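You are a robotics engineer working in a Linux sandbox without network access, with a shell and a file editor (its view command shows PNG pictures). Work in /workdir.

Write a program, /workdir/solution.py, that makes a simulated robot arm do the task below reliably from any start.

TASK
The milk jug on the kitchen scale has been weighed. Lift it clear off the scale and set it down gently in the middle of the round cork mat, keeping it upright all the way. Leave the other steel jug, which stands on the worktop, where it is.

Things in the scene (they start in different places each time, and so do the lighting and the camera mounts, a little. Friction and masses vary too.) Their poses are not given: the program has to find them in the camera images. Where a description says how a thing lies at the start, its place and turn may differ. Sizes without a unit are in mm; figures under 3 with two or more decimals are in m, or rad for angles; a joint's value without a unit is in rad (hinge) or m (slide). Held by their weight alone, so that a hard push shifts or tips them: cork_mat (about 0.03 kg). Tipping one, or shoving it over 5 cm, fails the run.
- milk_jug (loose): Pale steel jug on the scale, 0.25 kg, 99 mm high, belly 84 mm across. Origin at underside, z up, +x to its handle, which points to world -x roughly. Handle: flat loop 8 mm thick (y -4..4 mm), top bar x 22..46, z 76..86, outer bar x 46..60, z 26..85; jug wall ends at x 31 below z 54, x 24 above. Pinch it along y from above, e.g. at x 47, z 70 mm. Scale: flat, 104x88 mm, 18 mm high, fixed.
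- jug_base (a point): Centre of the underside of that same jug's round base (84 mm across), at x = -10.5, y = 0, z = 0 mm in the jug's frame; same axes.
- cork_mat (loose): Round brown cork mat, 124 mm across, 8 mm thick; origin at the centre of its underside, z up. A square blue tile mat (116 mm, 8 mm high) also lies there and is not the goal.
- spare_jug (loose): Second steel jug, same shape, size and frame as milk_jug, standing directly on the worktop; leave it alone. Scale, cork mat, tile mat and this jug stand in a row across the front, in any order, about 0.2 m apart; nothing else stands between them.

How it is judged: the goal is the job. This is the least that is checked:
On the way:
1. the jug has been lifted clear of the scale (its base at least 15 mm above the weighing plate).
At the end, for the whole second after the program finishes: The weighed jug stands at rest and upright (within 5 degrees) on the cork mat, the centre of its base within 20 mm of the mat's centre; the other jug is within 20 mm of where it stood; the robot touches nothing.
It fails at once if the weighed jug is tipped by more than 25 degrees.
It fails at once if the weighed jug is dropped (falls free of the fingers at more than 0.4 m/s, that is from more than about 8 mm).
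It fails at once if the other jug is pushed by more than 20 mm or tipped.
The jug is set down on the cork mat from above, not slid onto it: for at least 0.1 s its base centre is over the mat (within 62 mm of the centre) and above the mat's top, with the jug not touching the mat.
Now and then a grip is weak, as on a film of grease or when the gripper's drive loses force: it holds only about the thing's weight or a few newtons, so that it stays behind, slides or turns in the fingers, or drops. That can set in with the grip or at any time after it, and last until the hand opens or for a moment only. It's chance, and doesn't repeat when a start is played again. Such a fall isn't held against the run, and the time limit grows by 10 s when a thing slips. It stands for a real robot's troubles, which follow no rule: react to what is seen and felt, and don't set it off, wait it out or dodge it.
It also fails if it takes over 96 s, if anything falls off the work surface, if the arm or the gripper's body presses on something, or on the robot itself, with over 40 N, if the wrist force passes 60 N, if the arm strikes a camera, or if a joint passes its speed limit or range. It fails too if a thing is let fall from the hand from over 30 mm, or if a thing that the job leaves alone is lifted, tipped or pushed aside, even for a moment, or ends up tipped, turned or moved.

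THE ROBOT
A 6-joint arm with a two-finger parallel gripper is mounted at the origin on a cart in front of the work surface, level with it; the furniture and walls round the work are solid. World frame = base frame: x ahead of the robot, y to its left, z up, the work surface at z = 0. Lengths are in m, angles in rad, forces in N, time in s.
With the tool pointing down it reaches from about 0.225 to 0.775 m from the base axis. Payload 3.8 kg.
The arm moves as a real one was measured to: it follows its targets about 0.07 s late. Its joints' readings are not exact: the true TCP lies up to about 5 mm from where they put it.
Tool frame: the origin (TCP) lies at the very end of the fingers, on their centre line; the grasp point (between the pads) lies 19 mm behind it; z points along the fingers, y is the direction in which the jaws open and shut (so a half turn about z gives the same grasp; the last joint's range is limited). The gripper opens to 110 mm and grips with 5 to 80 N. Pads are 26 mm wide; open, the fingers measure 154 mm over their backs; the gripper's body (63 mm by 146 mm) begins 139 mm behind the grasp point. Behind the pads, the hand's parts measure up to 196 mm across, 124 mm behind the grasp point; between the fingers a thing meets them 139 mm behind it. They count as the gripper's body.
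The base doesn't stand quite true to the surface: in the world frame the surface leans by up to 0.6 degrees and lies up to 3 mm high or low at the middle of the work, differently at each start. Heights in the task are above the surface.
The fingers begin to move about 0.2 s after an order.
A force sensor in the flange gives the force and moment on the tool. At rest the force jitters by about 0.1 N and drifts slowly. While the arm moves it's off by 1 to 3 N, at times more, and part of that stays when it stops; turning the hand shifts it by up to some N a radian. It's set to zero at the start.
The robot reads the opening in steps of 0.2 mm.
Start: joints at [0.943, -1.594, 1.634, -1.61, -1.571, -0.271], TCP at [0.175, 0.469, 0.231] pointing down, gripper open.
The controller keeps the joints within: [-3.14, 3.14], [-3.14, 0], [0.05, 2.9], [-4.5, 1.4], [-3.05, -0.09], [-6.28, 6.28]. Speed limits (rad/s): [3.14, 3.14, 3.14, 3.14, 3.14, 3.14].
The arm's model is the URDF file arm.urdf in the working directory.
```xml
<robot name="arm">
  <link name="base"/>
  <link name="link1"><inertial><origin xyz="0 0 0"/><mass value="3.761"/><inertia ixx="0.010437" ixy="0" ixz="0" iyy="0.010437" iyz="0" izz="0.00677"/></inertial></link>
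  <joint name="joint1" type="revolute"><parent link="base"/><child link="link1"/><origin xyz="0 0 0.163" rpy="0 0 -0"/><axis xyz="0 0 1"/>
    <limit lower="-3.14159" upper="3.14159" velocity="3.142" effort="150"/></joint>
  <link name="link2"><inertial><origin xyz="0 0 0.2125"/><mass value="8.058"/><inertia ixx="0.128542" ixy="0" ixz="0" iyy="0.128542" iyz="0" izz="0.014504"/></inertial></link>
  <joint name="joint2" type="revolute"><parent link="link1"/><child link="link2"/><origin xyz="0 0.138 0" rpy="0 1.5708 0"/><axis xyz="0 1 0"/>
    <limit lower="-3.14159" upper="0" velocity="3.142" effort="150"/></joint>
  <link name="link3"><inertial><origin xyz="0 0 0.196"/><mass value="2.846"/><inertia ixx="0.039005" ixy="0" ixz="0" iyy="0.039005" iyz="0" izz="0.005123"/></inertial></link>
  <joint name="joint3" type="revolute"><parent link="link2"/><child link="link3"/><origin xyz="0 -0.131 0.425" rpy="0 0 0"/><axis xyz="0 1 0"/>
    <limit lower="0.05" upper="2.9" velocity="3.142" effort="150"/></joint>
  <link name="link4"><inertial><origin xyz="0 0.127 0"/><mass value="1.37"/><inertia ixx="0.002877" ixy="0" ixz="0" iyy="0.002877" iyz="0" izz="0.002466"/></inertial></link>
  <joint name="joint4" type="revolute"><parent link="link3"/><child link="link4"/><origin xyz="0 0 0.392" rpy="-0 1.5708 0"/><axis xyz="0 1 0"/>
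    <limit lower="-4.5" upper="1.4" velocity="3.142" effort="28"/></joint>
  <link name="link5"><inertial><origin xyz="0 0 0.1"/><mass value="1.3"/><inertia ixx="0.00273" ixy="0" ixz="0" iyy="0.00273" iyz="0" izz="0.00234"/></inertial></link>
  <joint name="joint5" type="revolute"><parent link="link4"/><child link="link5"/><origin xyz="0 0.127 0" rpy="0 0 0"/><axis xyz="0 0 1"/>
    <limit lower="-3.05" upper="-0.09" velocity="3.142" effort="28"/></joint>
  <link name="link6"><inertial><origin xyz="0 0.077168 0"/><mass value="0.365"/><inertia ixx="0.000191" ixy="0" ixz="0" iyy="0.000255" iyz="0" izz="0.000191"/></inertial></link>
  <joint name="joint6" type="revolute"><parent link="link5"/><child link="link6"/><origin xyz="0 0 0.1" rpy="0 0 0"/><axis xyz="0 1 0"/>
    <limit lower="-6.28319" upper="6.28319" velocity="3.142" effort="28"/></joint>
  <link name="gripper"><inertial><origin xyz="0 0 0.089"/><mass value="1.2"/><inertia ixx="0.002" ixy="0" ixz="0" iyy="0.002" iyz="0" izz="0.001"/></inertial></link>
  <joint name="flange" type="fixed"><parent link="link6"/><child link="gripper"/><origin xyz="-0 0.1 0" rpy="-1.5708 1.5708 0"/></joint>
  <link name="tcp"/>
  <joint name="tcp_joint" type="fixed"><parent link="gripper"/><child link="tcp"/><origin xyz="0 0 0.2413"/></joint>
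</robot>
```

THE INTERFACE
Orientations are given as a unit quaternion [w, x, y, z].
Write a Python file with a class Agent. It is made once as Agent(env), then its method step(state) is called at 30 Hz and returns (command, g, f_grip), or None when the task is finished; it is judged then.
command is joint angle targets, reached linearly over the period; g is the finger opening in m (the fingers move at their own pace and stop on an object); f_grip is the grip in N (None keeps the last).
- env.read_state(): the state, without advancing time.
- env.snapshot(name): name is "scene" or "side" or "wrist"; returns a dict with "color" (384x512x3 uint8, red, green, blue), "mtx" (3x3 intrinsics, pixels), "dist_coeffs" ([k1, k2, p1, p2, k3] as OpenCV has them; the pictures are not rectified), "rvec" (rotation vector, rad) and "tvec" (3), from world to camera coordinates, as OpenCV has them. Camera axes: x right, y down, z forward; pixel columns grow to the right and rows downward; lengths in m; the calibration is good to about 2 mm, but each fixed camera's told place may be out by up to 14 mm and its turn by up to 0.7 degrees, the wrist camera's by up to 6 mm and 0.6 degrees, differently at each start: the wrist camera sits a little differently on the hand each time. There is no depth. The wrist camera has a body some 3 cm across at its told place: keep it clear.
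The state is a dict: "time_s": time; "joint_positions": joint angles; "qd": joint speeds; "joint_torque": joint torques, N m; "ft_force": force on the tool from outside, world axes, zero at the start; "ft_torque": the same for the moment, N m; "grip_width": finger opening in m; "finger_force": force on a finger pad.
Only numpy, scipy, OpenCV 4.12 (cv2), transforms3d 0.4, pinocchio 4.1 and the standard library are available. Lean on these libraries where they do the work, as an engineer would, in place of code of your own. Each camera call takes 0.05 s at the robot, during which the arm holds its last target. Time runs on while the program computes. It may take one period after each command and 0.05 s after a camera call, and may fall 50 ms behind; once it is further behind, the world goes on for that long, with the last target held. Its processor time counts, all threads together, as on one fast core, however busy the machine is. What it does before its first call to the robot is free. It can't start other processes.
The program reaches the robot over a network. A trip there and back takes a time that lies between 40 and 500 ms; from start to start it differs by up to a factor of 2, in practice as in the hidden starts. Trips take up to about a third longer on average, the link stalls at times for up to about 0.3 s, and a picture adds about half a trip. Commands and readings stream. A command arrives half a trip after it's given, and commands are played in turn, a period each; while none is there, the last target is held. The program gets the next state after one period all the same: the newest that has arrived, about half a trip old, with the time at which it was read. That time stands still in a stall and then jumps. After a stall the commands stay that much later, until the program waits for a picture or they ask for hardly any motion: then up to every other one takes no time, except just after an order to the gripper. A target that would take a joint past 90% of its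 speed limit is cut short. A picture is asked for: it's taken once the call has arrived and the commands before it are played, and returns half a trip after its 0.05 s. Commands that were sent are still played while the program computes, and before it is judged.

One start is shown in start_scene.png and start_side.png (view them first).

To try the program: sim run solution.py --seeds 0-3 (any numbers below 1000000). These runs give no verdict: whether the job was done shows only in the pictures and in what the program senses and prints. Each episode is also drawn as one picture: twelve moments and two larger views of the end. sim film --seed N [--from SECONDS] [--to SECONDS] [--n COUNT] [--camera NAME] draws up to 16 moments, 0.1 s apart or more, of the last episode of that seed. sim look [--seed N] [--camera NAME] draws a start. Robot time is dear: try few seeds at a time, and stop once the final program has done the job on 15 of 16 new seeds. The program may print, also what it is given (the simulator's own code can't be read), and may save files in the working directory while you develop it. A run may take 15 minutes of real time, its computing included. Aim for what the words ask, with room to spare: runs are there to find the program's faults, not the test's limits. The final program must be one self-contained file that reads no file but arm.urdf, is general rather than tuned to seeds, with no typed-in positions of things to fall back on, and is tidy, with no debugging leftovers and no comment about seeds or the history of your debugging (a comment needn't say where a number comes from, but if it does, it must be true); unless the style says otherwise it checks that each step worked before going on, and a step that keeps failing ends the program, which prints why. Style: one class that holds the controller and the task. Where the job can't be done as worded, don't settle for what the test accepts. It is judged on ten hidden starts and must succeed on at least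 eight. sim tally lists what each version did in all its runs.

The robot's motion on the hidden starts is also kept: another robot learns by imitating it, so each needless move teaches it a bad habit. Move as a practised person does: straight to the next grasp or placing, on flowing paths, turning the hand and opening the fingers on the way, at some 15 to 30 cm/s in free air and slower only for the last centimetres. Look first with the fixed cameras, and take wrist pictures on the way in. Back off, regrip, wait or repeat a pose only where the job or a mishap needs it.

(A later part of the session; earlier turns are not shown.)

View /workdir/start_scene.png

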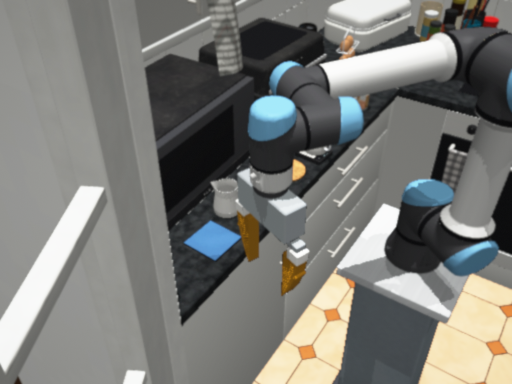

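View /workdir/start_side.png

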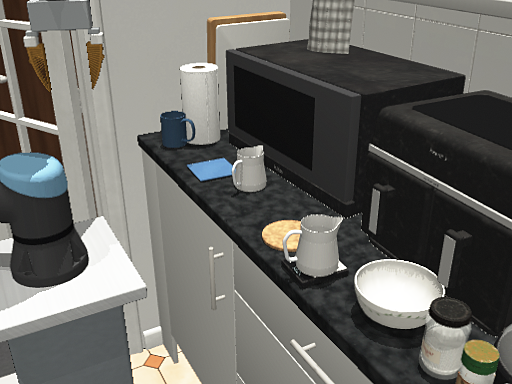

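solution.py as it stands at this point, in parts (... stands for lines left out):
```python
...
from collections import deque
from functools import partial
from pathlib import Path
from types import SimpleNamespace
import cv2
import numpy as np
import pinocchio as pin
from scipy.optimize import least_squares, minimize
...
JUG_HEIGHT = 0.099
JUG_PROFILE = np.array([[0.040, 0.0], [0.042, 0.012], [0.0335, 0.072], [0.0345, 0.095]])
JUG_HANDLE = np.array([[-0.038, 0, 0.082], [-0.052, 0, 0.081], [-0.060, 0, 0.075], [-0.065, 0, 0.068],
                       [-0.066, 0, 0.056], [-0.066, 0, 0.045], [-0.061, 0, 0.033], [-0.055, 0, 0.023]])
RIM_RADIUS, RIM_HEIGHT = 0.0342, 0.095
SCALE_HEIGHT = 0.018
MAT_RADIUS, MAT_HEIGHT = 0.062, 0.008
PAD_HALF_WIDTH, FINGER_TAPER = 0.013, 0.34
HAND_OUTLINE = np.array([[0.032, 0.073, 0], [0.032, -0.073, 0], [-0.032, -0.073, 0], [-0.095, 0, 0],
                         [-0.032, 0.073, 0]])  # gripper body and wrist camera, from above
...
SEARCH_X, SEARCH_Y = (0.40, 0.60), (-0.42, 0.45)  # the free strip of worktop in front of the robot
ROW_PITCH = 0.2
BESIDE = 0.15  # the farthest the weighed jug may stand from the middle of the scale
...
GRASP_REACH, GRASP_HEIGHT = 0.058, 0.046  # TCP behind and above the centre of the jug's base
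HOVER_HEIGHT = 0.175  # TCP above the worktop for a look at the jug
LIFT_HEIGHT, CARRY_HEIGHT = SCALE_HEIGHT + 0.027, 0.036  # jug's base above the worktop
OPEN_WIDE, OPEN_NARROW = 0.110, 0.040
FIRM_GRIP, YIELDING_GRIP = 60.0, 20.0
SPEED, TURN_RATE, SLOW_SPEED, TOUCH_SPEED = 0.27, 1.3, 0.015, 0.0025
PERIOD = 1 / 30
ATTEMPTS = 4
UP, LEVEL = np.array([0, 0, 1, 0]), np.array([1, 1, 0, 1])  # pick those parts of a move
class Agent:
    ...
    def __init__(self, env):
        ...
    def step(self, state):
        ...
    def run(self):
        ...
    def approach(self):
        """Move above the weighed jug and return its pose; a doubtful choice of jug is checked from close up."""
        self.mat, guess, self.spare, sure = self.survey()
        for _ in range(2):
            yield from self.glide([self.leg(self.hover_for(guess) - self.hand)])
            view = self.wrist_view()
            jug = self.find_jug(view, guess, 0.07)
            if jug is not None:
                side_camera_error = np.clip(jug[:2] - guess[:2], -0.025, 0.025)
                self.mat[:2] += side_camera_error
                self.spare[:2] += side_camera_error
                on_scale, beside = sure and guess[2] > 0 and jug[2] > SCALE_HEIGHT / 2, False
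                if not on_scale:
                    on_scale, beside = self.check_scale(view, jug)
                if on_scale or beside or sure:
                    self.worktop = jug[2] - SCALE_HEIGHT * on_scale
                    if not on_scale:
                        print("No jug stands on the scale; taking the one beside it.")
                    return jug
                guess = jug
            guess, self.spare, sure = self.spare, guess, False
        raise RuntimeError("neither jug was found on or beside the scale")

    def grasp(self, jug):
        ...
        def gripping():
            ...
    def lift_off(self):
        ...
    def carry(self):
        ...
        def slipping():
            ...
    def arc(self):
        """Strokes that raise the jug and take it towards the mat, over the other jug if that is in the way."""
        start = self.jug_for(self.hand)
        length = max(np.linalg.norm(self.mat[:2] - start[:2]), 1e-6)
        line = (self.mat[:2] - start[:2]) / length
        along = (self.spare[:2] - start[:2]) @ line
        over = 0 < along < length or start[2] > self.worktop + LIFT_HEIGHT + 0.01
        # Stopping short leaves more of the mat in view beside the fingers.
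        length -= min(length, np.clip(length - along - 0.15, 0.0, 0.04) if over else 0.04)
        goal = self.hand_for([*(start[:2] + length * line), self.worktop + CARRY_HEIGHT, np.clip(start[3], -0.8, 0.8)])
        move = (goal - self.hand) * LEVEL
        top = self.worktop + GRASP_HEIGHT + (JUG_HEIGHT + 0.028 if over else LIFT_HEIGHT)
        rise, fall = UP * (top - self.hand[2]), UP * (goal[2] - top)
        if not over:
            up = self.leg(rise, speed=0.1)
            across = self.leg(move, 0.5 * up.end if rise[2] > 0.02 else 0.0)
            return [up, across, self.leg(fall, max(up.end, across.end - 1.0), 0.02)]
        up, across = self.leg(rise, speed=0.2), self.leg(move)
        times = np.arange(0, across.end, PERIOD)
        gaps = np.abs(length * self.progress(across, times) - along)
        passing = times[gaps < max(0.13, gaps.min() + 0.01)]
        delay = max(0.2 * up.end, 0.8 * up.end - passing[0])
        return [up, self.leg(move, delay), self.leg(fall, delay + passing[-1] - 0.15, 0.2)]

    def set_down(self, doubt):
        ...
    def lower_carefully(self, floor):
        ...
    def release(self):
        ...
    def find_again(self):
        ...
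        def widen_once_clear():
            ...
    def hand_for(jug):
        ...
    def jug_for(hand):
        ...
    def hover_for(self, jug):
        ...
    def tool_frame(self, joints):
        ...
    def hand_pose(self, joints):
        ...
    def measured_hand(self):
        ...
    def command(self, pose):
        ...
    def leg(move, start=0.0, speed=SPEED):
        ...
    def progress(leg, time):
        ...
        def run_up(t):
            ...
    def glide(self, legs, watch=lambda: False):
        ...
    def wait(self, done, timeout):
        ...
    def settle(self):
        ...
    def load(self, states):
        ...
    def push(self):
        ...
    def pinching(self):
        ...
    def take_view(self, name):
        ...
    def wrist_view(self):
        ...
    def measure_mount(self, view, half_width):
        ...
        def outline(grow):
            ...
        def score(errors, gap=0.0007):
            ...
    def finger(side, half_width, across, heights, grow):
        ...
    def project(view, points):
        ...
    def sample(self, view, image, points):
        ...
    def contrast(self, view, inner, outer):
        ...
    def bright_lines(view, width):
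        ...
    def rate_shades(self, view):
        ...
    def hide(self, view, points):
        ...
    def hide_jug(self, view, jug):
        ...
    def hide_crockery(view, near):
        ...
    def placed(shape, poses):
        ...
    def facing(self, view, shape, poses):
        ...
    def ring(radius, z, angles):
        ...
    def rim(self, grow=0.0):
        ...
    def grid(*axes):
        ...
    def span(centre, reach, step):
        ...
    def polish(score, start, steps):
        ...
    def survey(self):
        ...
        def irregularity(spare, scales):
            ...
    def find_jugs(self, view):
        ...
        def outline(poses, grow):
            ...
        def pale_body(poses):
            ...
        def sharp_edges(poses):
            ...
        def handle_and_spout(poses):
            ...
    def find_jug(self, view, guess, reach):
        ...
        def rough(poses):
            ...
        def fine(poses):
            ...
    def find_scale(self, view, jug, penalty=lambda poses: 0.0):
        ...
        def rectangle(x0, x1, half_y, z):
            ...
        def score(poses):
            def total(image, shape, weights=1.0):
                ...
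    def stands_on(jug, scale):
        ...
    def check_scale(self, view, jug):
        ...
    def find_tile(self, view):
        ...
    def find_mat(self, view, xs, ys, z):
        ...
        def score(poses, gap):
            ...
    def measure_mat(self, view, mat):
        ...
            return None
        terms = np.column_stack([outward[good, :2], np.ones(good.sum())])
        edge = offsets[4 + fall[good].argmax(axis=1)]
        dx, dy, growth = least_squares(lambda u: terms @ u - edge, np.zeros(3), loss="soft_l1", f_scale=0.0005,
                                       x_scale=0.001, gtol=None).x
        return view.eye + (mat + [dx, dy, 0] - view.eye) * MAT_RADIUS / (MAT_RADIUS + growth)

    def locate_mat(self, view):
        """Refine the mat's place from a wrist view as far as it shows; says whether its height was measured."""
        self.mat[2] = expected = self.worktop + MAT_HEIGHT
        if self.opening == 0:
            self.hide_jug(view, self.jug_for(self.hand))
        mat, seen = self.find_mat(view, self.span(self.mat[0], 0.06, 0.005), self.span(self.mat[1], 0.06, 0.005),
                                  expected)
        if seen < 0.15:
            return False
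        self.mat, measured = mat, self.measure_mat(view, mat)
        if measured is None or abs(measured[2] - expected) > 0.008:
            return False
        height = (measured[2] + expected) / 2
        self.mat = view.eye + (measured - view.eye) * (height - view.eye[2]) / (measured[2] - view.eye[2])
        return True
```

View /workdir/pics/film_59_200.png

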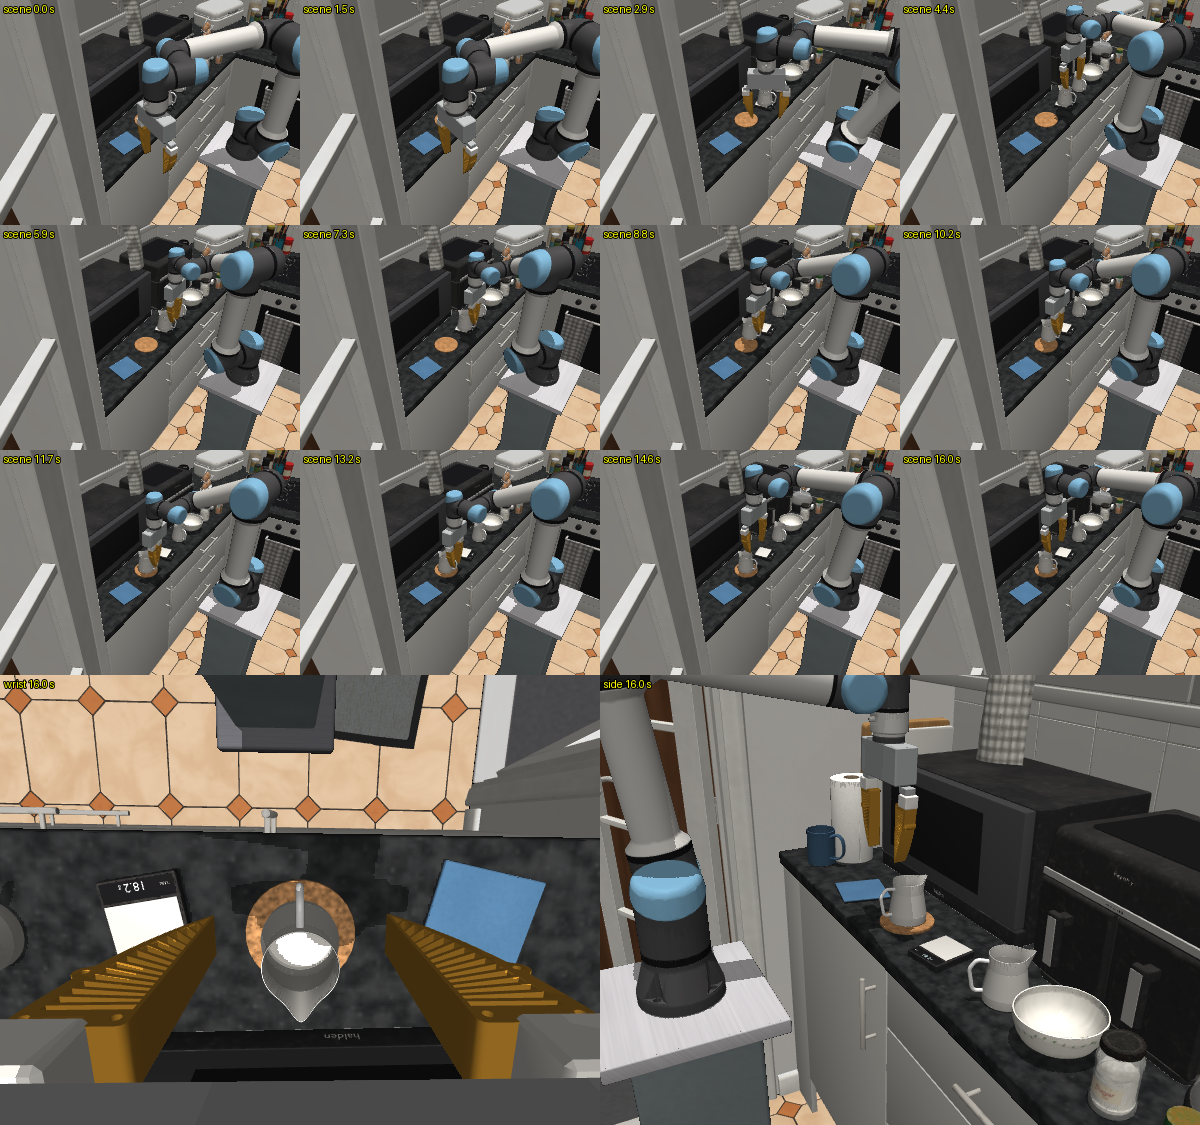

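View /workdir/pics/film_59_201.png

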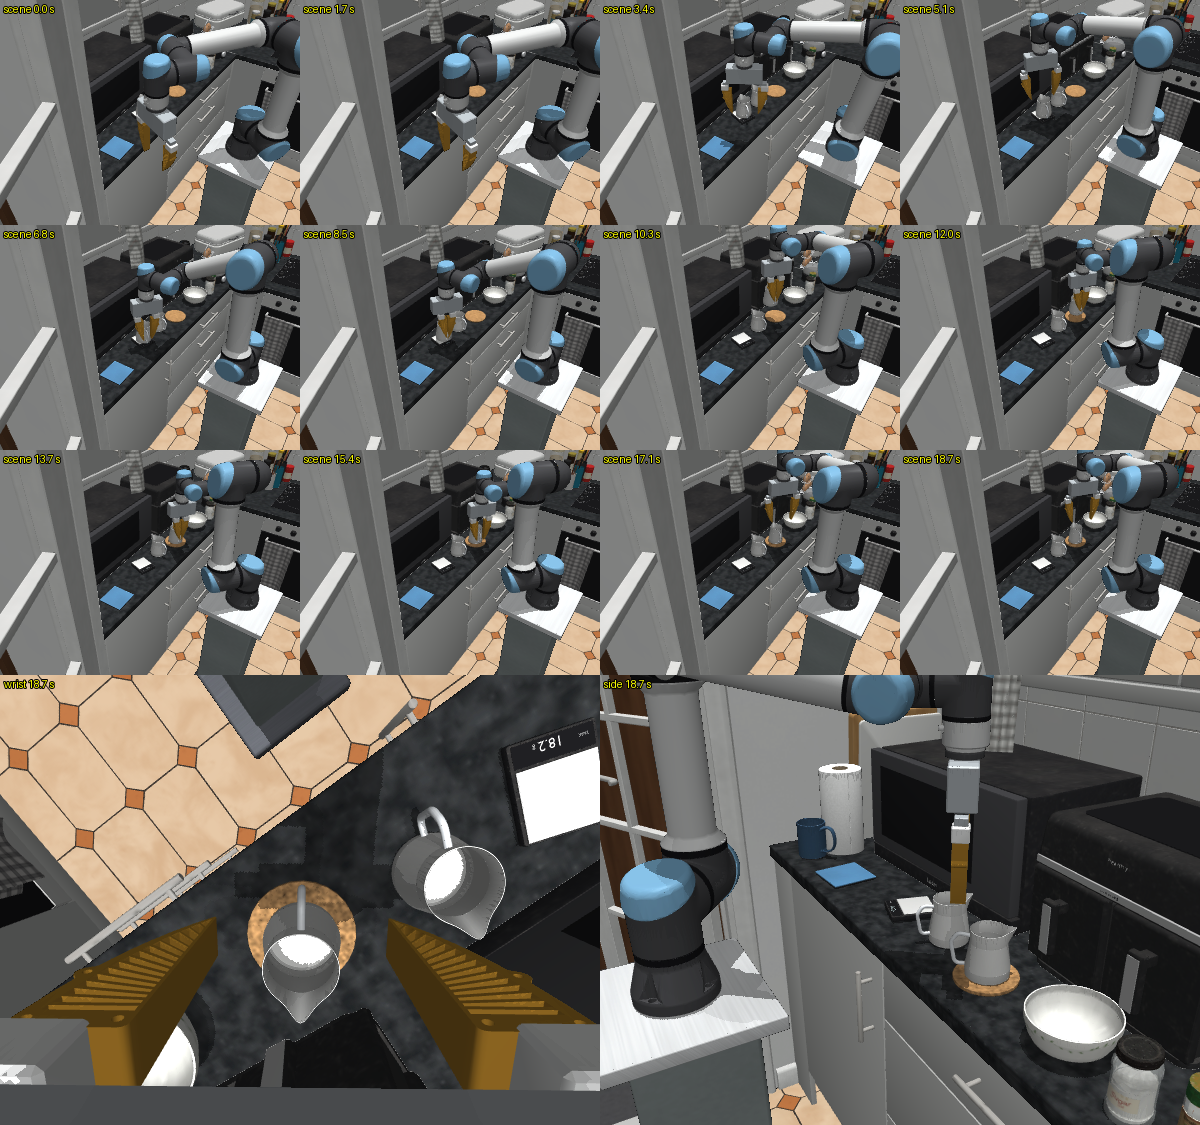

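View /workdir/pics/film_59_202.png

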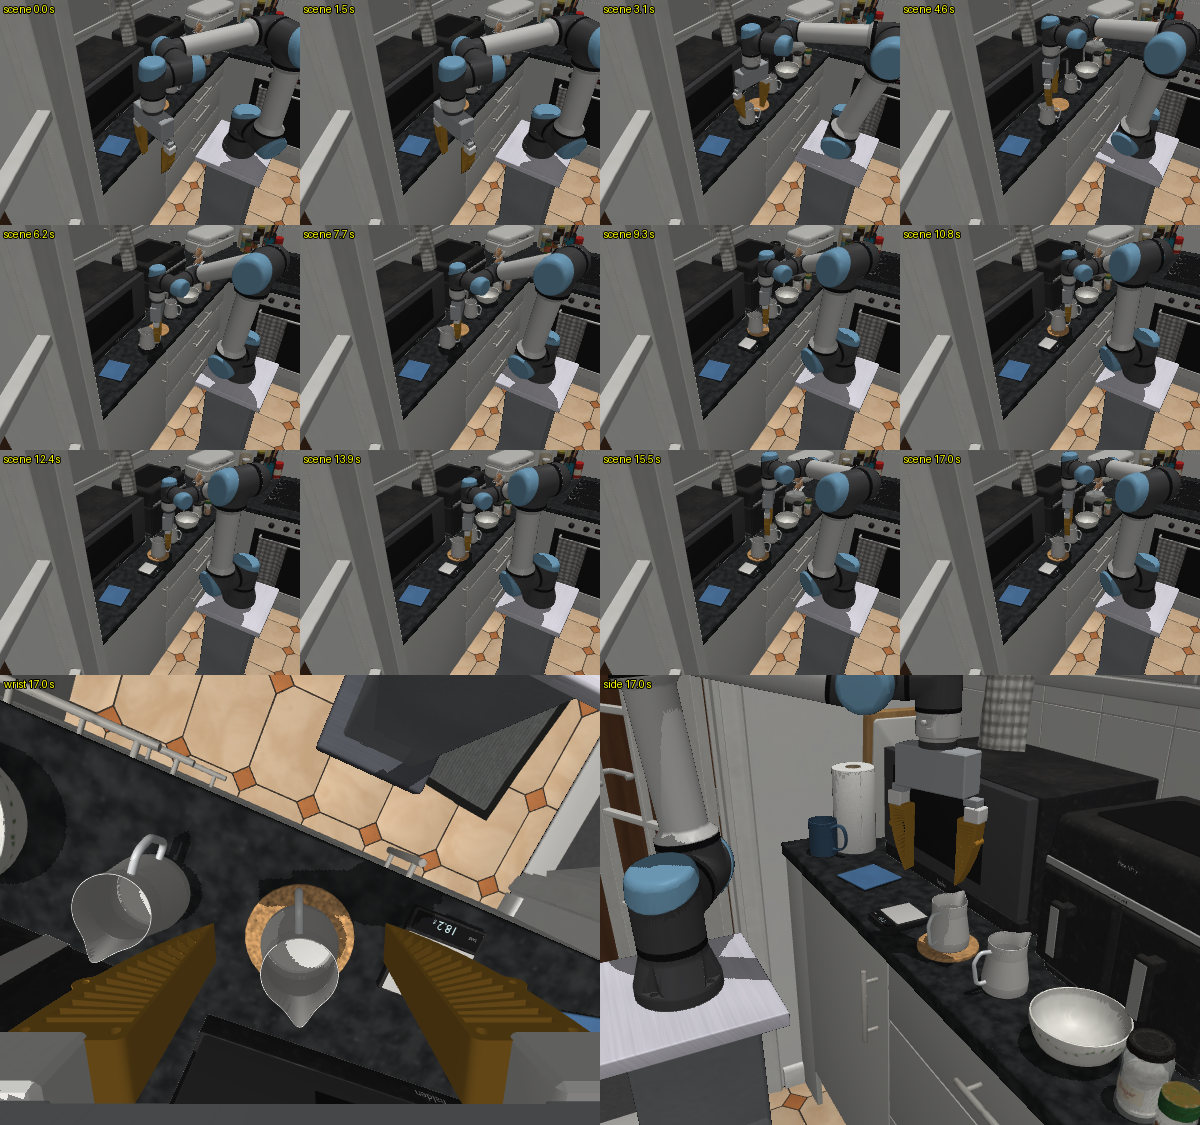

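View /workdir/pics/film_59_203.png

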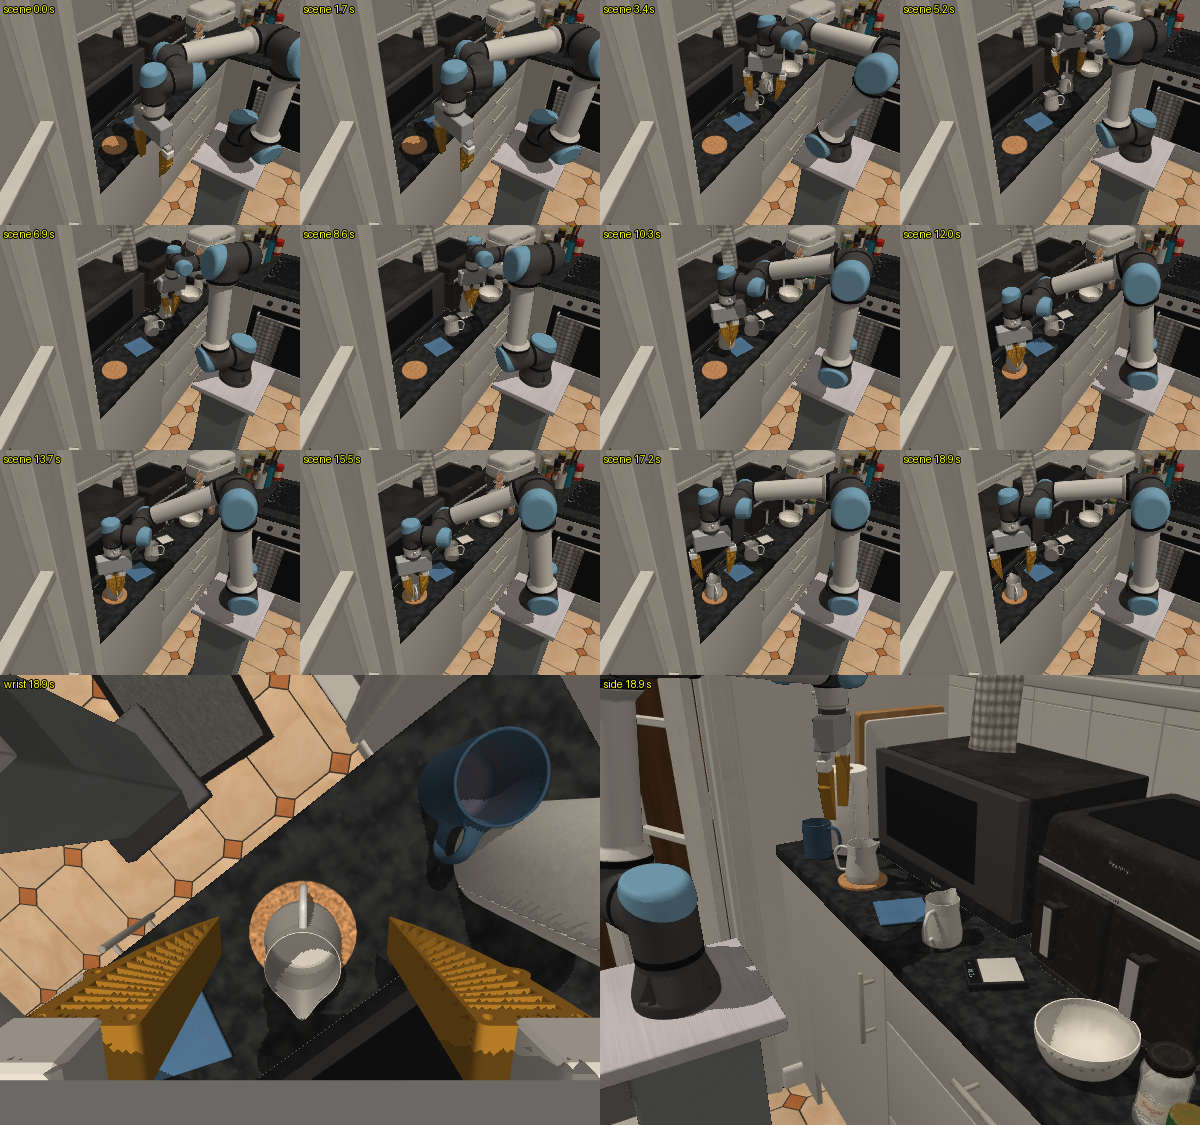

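```bash
cd /workdir && sim run solution.py --seeds 204-207; sim tally | tail -2; cat common.py | head -40; ls data | head -5
```

```bash
cd /workdir && sed -n 1,60p tside2.py; sed -n 1,60p devtail.txt
```

```text
seed 204: ran (30.21 s, 0.65 s of it while the program computed)
  peaks (forces smoothed over 0.04 s; joint_speed as a share of its limit): {'wrist_N': 18.82, 'joint_speed': 0.58}
  printed:
    No jug stands on the scale; taking the one beside it.
    The jug is not in place yet.
    The jug stands on the cork mat, 0 mm from its centre.
seed 205: ran (19.3 s, 0.71 s of it while the program computed)
  peaks (forces smoothed over 0.04 s; joint_speed as a share of its limit): {'wrist_N': 14.54, 'joint_speed': 0.41}
  printed:
    The jug stands on the cork mat, 1 mm from its centre.
seed 206: ran (15.72 s, 0.55 s of it while the program computed)
  peaks (forces smoothed over 0.04 s; joint_speed as a share of its limit): {'wrist_N': 16.17, 'joint_speed': 0.57}
  printed:
    The jug stands on the cork mat, 1 mm from its centre.
seed 207: ran (16.76 s, 0.71 s of it while the program computed)
  peaks (forces smoothed over 0.04 s; joint_speed as a share of its limit): {'wrist_N': 13.3, 'joint_speed': 0.46}
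  printed:
    The jug stands on the cork mat, 2 mm from its centre.
seed 204 drawn, picture: /workdir/pics/film_63_204.png
seed 205 drawn, picture: /workdir/pics/film_63_205.png
seed 206 drawn, picture: /workdir/pics/film_63_206.png
seed 207 drawn, picture: /workdir/pics/film_63_207.png
4 run
version 25, inj.py: 1 runs, on seeds 3; peak wrist force 12 N, highest fall 1 mm, largest shift of a thing to be left alone 0 mm
version 26, solution.py as it stands: 8 runs, on seeds 200-207; peak wrist force 19 N, highest fall 0 mm, largest shift of a thing to be left alone 0 mm
import pickle,numpy as np,cv2,pinocchio as pin
np.set_printoptions(precision=4,suppress=True,linewidth=150)
M=pin.buildModelFromUrdf('arm.urdf');D=M.createData();F=M.getFrameId('tcp')
def fk(q):
    pin.framesForwardKinematics(M,D,np.array(q));return D.oMf[F].homogeneous.copy()
def T(s):
    R=cv2.Rodrigues(np.array(s['rvec']))[0];X=np.eye(4);X[:3,:3]=R.T;X[:3,3]=-R.T@s['tvec'];return X
def back(s,uv,z):
    n=cv2.undistortPoints(np.array(uv,float).reshape(-1,1,2),s['mtx'],s['dist_coeffs']).reshape(-1,2)
    X=T(s);d=np.c_[n,np.ones(len(n))]@X[:3,:3].T
    return X[:3,3]+d*((z-X[2,3])/d[:,2])[:,None]
def ortho(s,z,x0=.25,x1=.8,y0=-.6,y1=.7,r=.001):
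    X,Y=np.meshgrid(np.arange(x1,x0,-r),np.arange(y1,y0,-r),indexing='ij')
    P=np.stack([X,Y,X*0+z],-1).reshape(-1,3)
    uv=cv2.projectPoints(P,s['rvec'],s['tvec'],s['mtx'],s['dist_coeffs'])[0].reshape(*X.shape,2).astype('f4')
    return cv2.remap(s['color'][...,::-1].copy(),uv[...,0],uv[...,1],cv2.INTER_LINEAR)
looks.pkl
p0.pkl
p1.pkl
p2.pkl
p3.pkl
```

```text
from common import *
from solution import *
import re,glob
old={int(l.split()[0]):[np.array(x.split(),float) for x in re.findall(r'\[([^]]*)\]',l)] for l in open('side.log')}
L=pickle.load(open('data/looks.pkl','rb'));O=[];ns=0
for s,sh in L.items():
    a=Agent(SimpleNamespace(snapshot=lambda n:sh));mat,j,sp,sure=a.survey();o=old[s];ns+=sure
    if max(np.abs(mat[:2]-o[0]).max(),np.abs(j[:2]-o[1][:2]).max(),np.abs(sp[:2]-o[2][:2]).max())>.025: print(s,mat,j,sp,sure,o[:3])
    v=a.take_view('side');o=cv2.resize(cv2.undistort(sh['color'],sh['mtx'],sh['dist_coeffs'])[100:310,150:400,::-1],None,fx=.8,fy=.8)
    for p,c in ((j,(0,255,0)),(sp,(0,0,255))): cv2.polylines(o,[((a.project(v,a.placed(a.rim(),p)[0])-[150,100])*.8).astype('i4')],1,c,2)
    cv2.putText(o,str(s)+('' if sure else '?'),(3,160),0,.6,(0,255,255),2);O.append(o)
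print('sure',ns)
cv2.imwrite('m2.png',np.vstack([np.hstack(O[k:k+10]) for k in range(0,70,10)]));cv2.imwrite('m3.png',np.vstack([np.hstack(O[k:k+10]) for k in range(70,130,10)]))
seen=set()
for f in sorted(glob.glob('data/r*.pkl')):
    shots=pickle.load(open(f,'rb'))[0];k=tuple(shots[0]['tvec'])
    if k in seen: continue
    seen.add(k);a=Agent(SimpleNamespace(snapshot=lambda n:shots[0]));mat,j,sp,sure=a.survey();d=np.abs(a.jug_for(shots[1]['hand'])-j)[:2].max()
    if d>.03: print(f,j,sp,sure,d)


import pickle, os, time as _t
np.set_printoptions(precision=4, suppress=True, linewidth=200)
class _Env:
    def __init__(s, env, a): s.env=env; s.a=a
    def read_state(s): return s.env.read_state()
    def snapshot(s, n):
        d=s.env.snapshot(n); s.a.shots.append(dict(d,name=n,hand=s.a.hand.copy(),state=s.env.read_state())); return d
_Base=Agent
class Agent(_Base):
    def __init__(s, env):
        s.shots=[]; s.log=[]; s.marks=[]; super().__init__(_Env(env,s))
        for n,m in dict(grasp='descend',lift_off='lift',carry='carry',set_down='lower',release='open',find_again='rise',lower_carefully='careful',settle='alarm').items():
            def w(*a,f=getattr(s,n),m=m):
                s.marks.append((m,len(s.log))); r=yield from f(*a)
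                if m=='lift': print('lift',r,s.load(s.readings)-s.free_load)
                if m=='carry': print('carry',r,s.load([s.state])-s.free_load,'shifted',s.shifted,'hseen',s.mat_height_seen)
                if m=='lower': print('touch',round(s.measured_hand()[2]-GRASP_HEIGHT-s.mat[2],4),'doubt',np.round(a,4))
                if m=='rise': print('end',r[1])
                return r
            setattr(s,n,w)
    def survey(s): r=super().survey(); print('side',*r); return r
    def find_jug(s,*a): r=super().find_jug(*a); print(' jug',r); return r
    def check_scale(s,*a): r=super().check_scale(*a); print(' scale',*r); return r
    def step(s, st):
        t=_t.process_time(); r=super().step(st); t=_t.process_time()-t
        s.log.append((st,s.hand.copy(),s.opening,t,s.hand_pose(st['joint_positions'])))
        if r is None:
            n=100
            while os.path.exists(f'data/r{n}.pkl'): n+=1
            pickle.dump((s.shots,s.log,s.marks),open(f'data/r{n}.pkl','wb'))
            print('saved',n,'mat',s.mat)
        return r
```

View /workdir/pics/film_63_204.png

```bash
cd /workdir && sim film --seed 204 --from 6 --to 22 --n 16 --camera wrist
```

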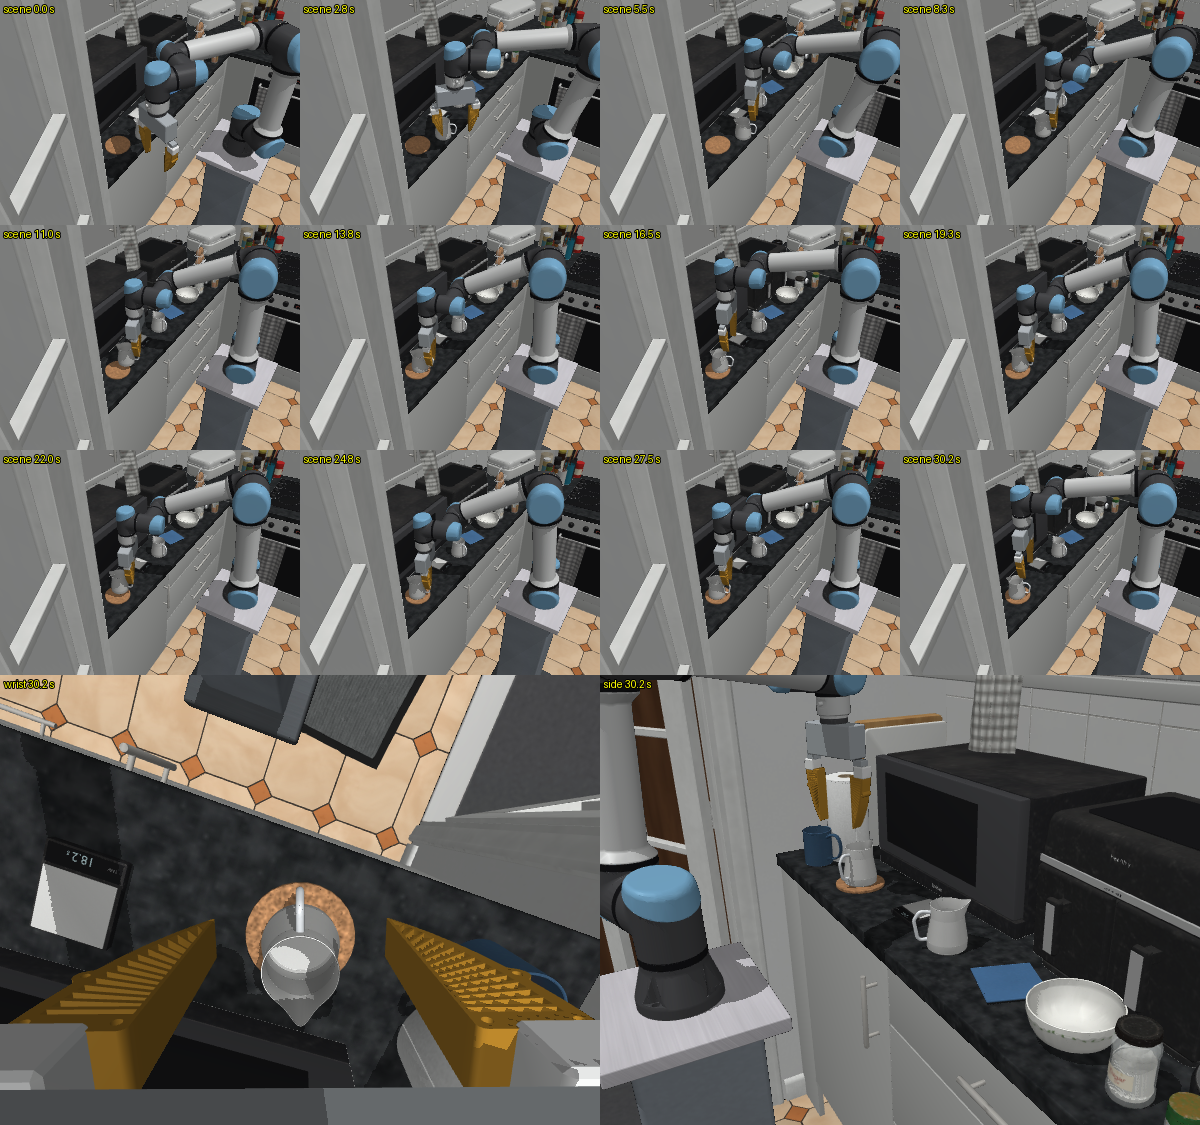

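```text
picture: /workdir/pics/part_5_204.png
```

View /workdir/pics/part_5_204.png

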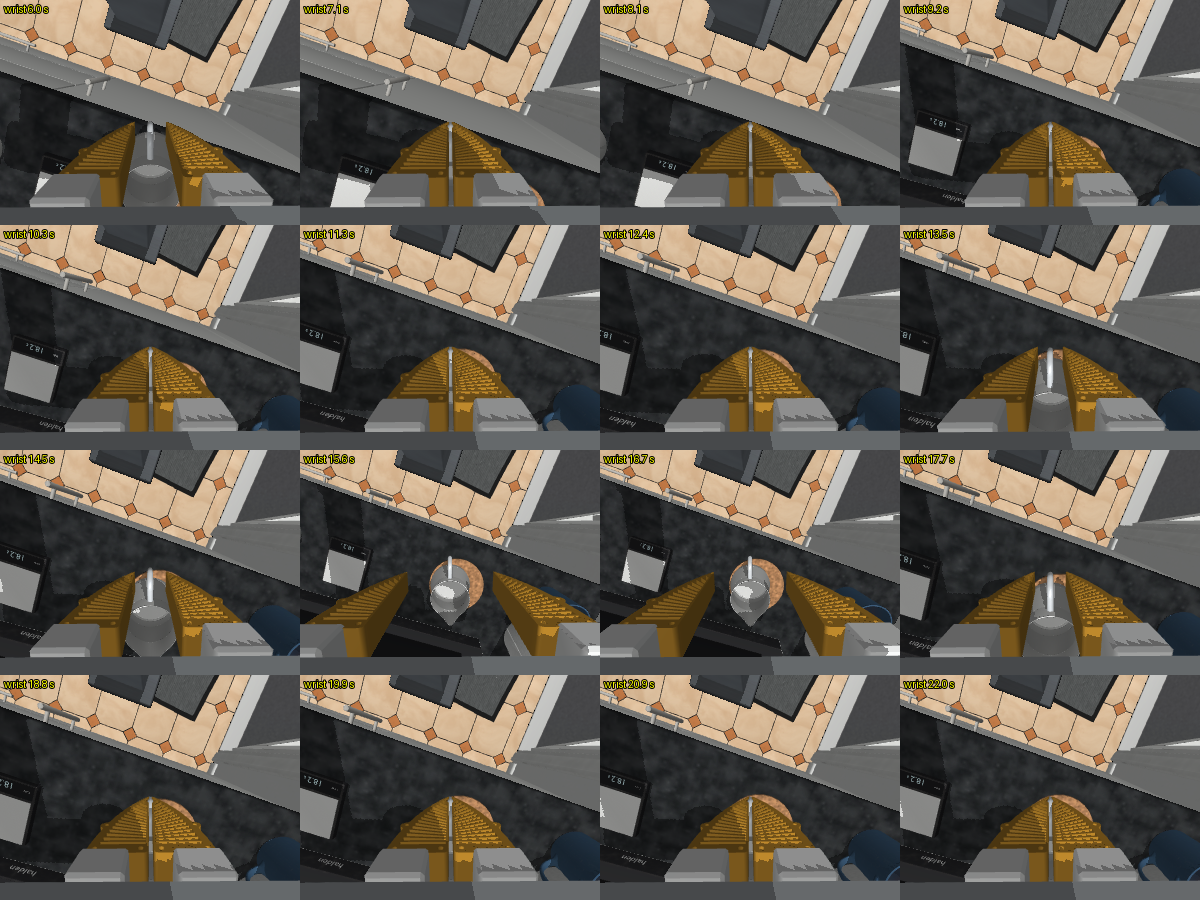

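```bash
cd /workdir && cat solution.py devtail.txt > dev.py; sim run dev.py --seeds 204; cat tmat.py; ls data
```

```text
seed 204: ran (30.27 s, 0.62 s of it while the program computed)
  peaks (forces smoothed over 0.04 s; joint_speed as a share of its limit): {'wrist_N': 17.59, 'joint_speed': 0.58}
  printed:
    side [0.4969 0.2947 0.008 ] [0.4371 0.1835 0.     0.3   ] [ 0.5067 -0.0894  0.     -0.15  ] True
     jug [0.4367 0.1842 0.0028 0.3533]
     scale False True
    No jug stands on the scale; taking the one beside it.
    lift True [-2.6068  0.1278]
    carry True [-1.965   0.1173] shifted False hseen False
    touch 0.0009 doubt [0.003]
     jug [0.497  0.2953 0.0118 0.3572]
    end [0.497  0.2953 0.0118 0.3572]
    The jug is not in place yet.
    lift True [-2.7249  0.1247]
    carry True [-2.6001  0.111 ] shifted False hseen False
    touch 0.0011 doubt [0.008]
     jug [0.5006 0.3101 0.0121 0.3599]
    end [0.5006 0.3101 0.0121 0.3599]
    The jug stands on the cork mat, 4 mm from its centre.
    saved 120 mat [0.5028 0.3128 0.0111]
seed 204 drawn, picture: /workdir/pics/film_64_204.png
1 run
from common import *
from solution import *
for n in (10,13,15,16,17,18,20,21,22,23):
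    shots,log,marks=pickle.load(open(f'data/r{n}.pkl','rb'));mk=dict(marks);cur=[None]
    a=Agent(SimpleNamespace(snapshot=lambda n:cur[0],read_state=lambda:cur[0]['state']))
    def view(k): cur[0]=shots[k];a.hand=shots[k]['hand'];return a.wrist_view()
    v=view(1);gr=log[mk['close']+1][1];h=.029 if n<20 else .046
    j=a.jug_for(gr);j[2]=gr[2]-h
    zc=log[mk['open']][4][2]-h; 
    v=view(2);held=a.jug_for(a.hand);held[2]=a.hand[2]-h;a.hide_jug(v,held);g=a.jug_for(log[mk['open']][1])
    z0=j[2]-(.018 if j[2]>.009 else 0)+.008
    m,seen=a.find_mat(v,a.span(g[0],.01,.005),a.span(g[1],.01,.005),z0)
    e=a.measure_mat(v,m);print(n,round(seen,2),round((z0-zc)*1e3,1),round((e[2]-zc)*1e3,1),'avg',round((z0+e[2]-2*zc)*500,1),(e-m)[:2])
looks.pkl
p0.pkl
p1.pkl
p2.pkl
p3.pkl
r0.pkl
r1.pkl
r10.pkl
r100.pkl
r101.pkl
r102.pkl
r103.pkl
r104.pkl
r105.pkl
r106.pkl
r107.pkl
r108.pkl
r109.pkl
r11.pkl
r110.pkl
r111.pkl
r112.pkl
r113.pkl
r114.pkl
r115.pkl
r116.pkl
r117.pkl
r118.pkl
r119.pkl
r12.pkl
r120.pkl
r13.pkl
r14.pkl
r15.pkl
r16.pkl
r17.pkl
r18.pkl
r19.pkl
r2.pkl
r20.pkl
r21.pkl
r22.pkl
r23.pkl
r24.pkl
r25.pkl
r26.pkl
r27.pkl
r3.pkl
r4.pkl
r5.pkl
r6.pkl
r7.pkl
r8.pkl
r9.pkl
w0.pkl
```

```bash
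cd /workdir && cat > tm2.py <<'E'
from common import *
from solution import *
import glob
seen_=set();O=[]
for f in sorted(glob.glob('data/r1??.pkl')):
    shots,log,marks=pickle.load(open(f,'rb'));k=tuple(shots[0]['tvec'])
    if k in seen_ or len(shots)<4 or any(s['name']!='wrist' for s in shots[1:]): continue
    seen_.add(k);cur=[shots[0]]
    a=Agent(SimpleNamespace(snapshot=lambda n:cur[0],read_state=lambda:cur[0]['state']))
    def view(k): cur[0]=shots[k];a.hand=shots[k]['hand'];return a.wrist_view()
    mat,g,a.spare,sure=a.survey()
    v=a.take_view('side');a.find_jugs(v)
    m2,s2=a.find_mat(v,a.span(mat[0],.04,.005),a.span(mat[1],.04,.005),MAT_HEIGHT)
    v=view(1);j=a.find_jug(v,g,.07)
    if j is None: continue
    e=j[:2]-g[:2];a.worktop=j[2]-g[2]
    a.mat=mat+np.r_[e,0];h1=a.locate_mat(v);m3=a.mat.copy();s3=a.find_mat(v,[m3[0]],[m3[1]],m3[2])[1]
    a.mat=mat+np.r_[e,0];a.opening=0;v=view(2);h2=a.locate_mat(v);m4=a.mat.copy();s4=a.find_mat(v,[m4[0]],[m4[1]],m4[2])[1]
    hand=a.hand.copy()
    O.append(cv2.resize(shots[2]['color'][...,::-1],None,fx=.5,fy=.5));cv2.putText(O[-1],f[6:9],(3,20),0,.6,(0,0,255),2)
    a.opening=.11;v=view(len(shots)-1);a.hide_jug(v,a.jug_for(a.hand)*[1,1,0,1]+[0,0,a.worktop+.008,0]);a.locate_mat(v);t=a.mat[:2]
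    rel=t-a.jug_for(hand)[:2];c,s=np.cos(hand[3]),np.sin(hand[3])
    r=lambda x:np.round(1e3*(x[:2]-t)).astype(int)
    print(f[6:9],'side',r(mat[:2]+e),'masked',r(m2[:2]+e),round(s2,2),'hover',r(m3),h1,round(s3,2),'short',r(m4),h2,round(s4,2),'rel',np.round(1e3*np.array([c*rel[0]+s*rel[1],-s*rel[0]+c*rel[1]])))
while len(O)%5: O.append(O[0]*0)
cv2.imwrite('m1.png',np.vstack([np.hstack(O[k:k+5]) for k in range(0,len(O),5)]))
E
OMP_NUM_THREADS=1 python tm2.py
```

View /workdir/m1.png

```text
100 side [2 9] masked [2 9] 0.81 hover [3 1] False 0.34 short [1 0] False 0.33 rel [  40. -171.]
102 side [-3 10] masked [-3 10] 0.87 hover [4 2] True 0.37 short [4 2] True 0.67 rel [ -35. -288.]
103 side [-34 -64] masked [-34 -64] 0.66 hover [-31 -67] True 0.62 short [-26 -41] True 0.54 rel [-17. 107.]
105 side [-1  4] masked [-1  4] 0.78 hover [2 5] False 0.17 short [0 0] True 0.38 rel [ 3. -3.]
106 side [-2  1] masked [ 5 10] 0.74 hover [2 3] True 0.55 short [0 1] True 0.38 rel [  4. -39.]
107 side [2 5] masked [-6 -3] 0.71 hover [-44  65] False 0.17 short [0 0] True 0.31 rel [ 26. -59.]
108 side [ 6 19] masked [ 6 18] 0.58 hover [ 1 -1] True 1.0 short [ 0 -1] True 0.44 rel [-5. 30.]
110 side [ 1 -1] masked [ 1 -1] 0.66 hover [-1 -1] True 0.71 short [ 0 -1] True 0.42 rel [-9. 40.]
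111 side [ -8 -10] masked [ -9 -10] 0.49 hover [0 6] False 0.38 short [-1  0] True 0.41 rel [ -6. -32.]
114 side [5 7] masked [5 7] 0.68 hover [-3  0] True 0.68 short [-1  0] True 0.57 rel [-25.  22.]
120 side [ -6 -17] masked [ 0 -2] 0.23 hover [-2  0] True 0.6 short [ -6 -17] False 0.15 rel [42. 41.]
```

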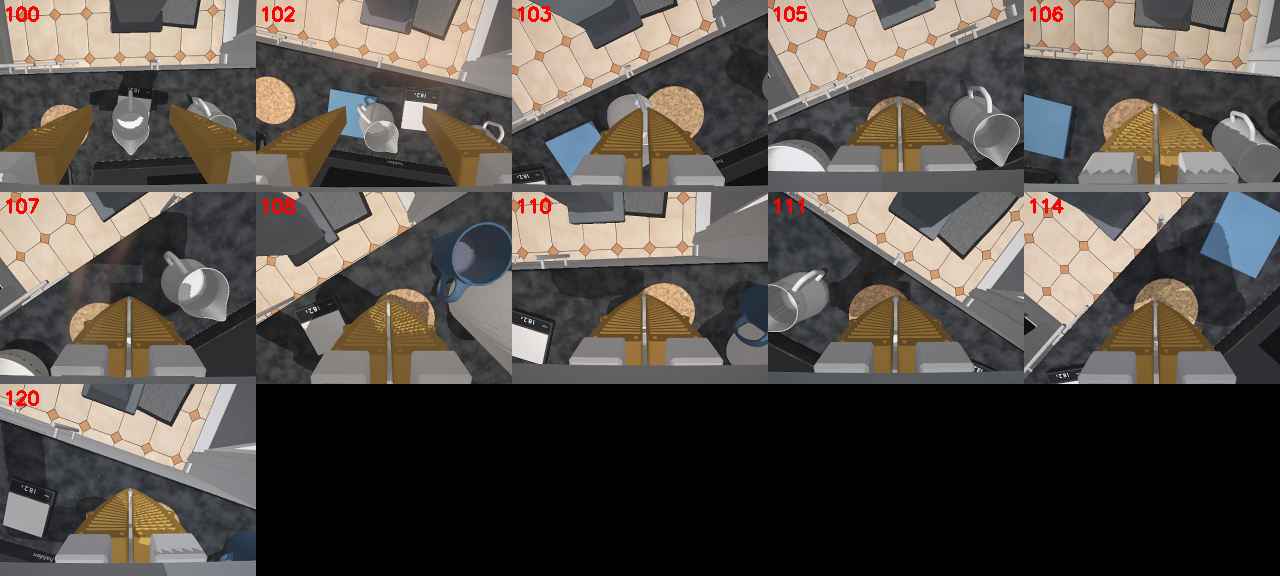

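```bash
cd /workdir && python - <<'E'
s=open('solution.py').read()
old='''        # Stopping short leaves more of the mat in view beside the fingers.
        length -= min(length, np.clip(length - along - 0.15, 0.0, 0.04) if over else 0.04)
        goal = self.hand_for([*(start[:2] + length * line), self.worktop + CARRY_HEIGHT, np.clip(start[3], -0.8, 0.8)])
'''
new='''        # Stopping short leaves more of the mat in view, except towards the spout, where the fingers hide it.
        yaw = np.clip(start[3], -0.8, 0.8)
        spout = np.array([np.cos(yaw), np.sin(yaw)])
        short = line * min(length, np.clip(length - along - 0.15, 0.0, 0.04) if over else 0.04)
        short -= spout * max(short @ spout, 0.0)
        length -= short @ line
        goal = self.hand_for([*(self.mat[:2] - short), self.worktop + CARRY_HEIGHT, yaw])
'''
assert old in s; s=s.replace(old,new)
old='''                    self.worktop = jug[2] - SCALE_HEIGHT * on_scale
'''
s=s.replace(old,old+'''                    self.locate_mat(view, 0.03)
''')
s=s.replace('def locate_mat(self, view):','def locate_mat(self, view, reach=0.06):')
old='''        mat, seen = self.find_mat(view, self.span(self.mat[0], 0.06, 0.005), self.span(self.mat[1], 0.06, 0.005),
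                                  expected)
        if seen < 0.15:'''
new='''        xs, ys = (self.span(centre, reach, 0.005) for centre in self.mat[:2])
        mat, seen = self.find_mat(view, xs, ys, expected)
        if seen < 0.2:'''
assert old in s; s=s.replace(old,new)
open('solution.py','w').write(s)
E
sed -i 's/h1=a.locate_mat(v)/h1=a.locate_mat(v,.03)/' tm2.py; OMP_NUM_THREADS=1 python tm2.py
python - <<'E'
from common import *
L=pickle.load(open('data/looks.pkl','rb'))
shots=pickle.load(open('data/r108.pkl','rb'))[0]
print(shots[-1]['hand'])
a=cv2.resize(shots[0]['color'][40:200,140:300,::-1],None,fx=4,fy=4)
b=cv2.resize(shots[-1]['color'][...,::-1],(853,640))
cv2.imwrite('m1.png',np.hstack([a,b]))
E
```

View /workdir/m1.png

```text
100 side [2 9] masked [2 9] 0.81 hover [3 1] False 0.34 short [1 0] False 0.33 rel [  40. -171.]
102 side [-3 10] masked [-3 10] 0.87 hover [4 2] True 0.37 short [4 2] True 0.67 rel [ -35. -288.]
103 side [-34 -64] masked [-34 -64] 0.66 hover [-31 -67] True 0.62 short [-26 -41] True 0.54 rel [-17. 107.]
105 side [-1  4] masked [-1  4] 0.78 hover [-1  4] False 0.17 short [0 0] True 0.38 rel [ 3. -3.]
106 side [-2  1] masked [ 5 10] 0.74 hover [2 3] True 0.55 short [0 1] True 0.38 rel [  4. -39.]
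107 side [2 5] masked [-6 -3] 0.71 hover [2 5] False 0.19 short [0 0] True 0.31 rel [ 26. -59.]
108 side [ 6 19] masked [ 6 18] 0.58 hover [ 1 -1] True 1.0 short [ 0 -1] True 0.44 rel [-5. 30.]
110 side [ 1 -1] masked [ 1 -1] 0.66 hover [-1 -1] True 0.71 short [ 0 -1] True 0.42 rel [-9. 40.]
111 side [ -8 -10] masked [ -9 -10] 0.49 hover [0 6] False 0.38 short [-1  0] True 0.41 rel [ -6. -32.]
114 side [5 7] masked [5 7] 0.68 hover [-3  0] True 0.68 short [-1  0] True 0.57 rel [-25.  22.]
120 side [ -6 -17] masked [ 0 -2] 0.23 hover [-2  0] True 0.6 short [ -6 -17] False 0.15 rel [42. 41.]
[ 0.4837  0.4072  0.1788 -0.5403]
```

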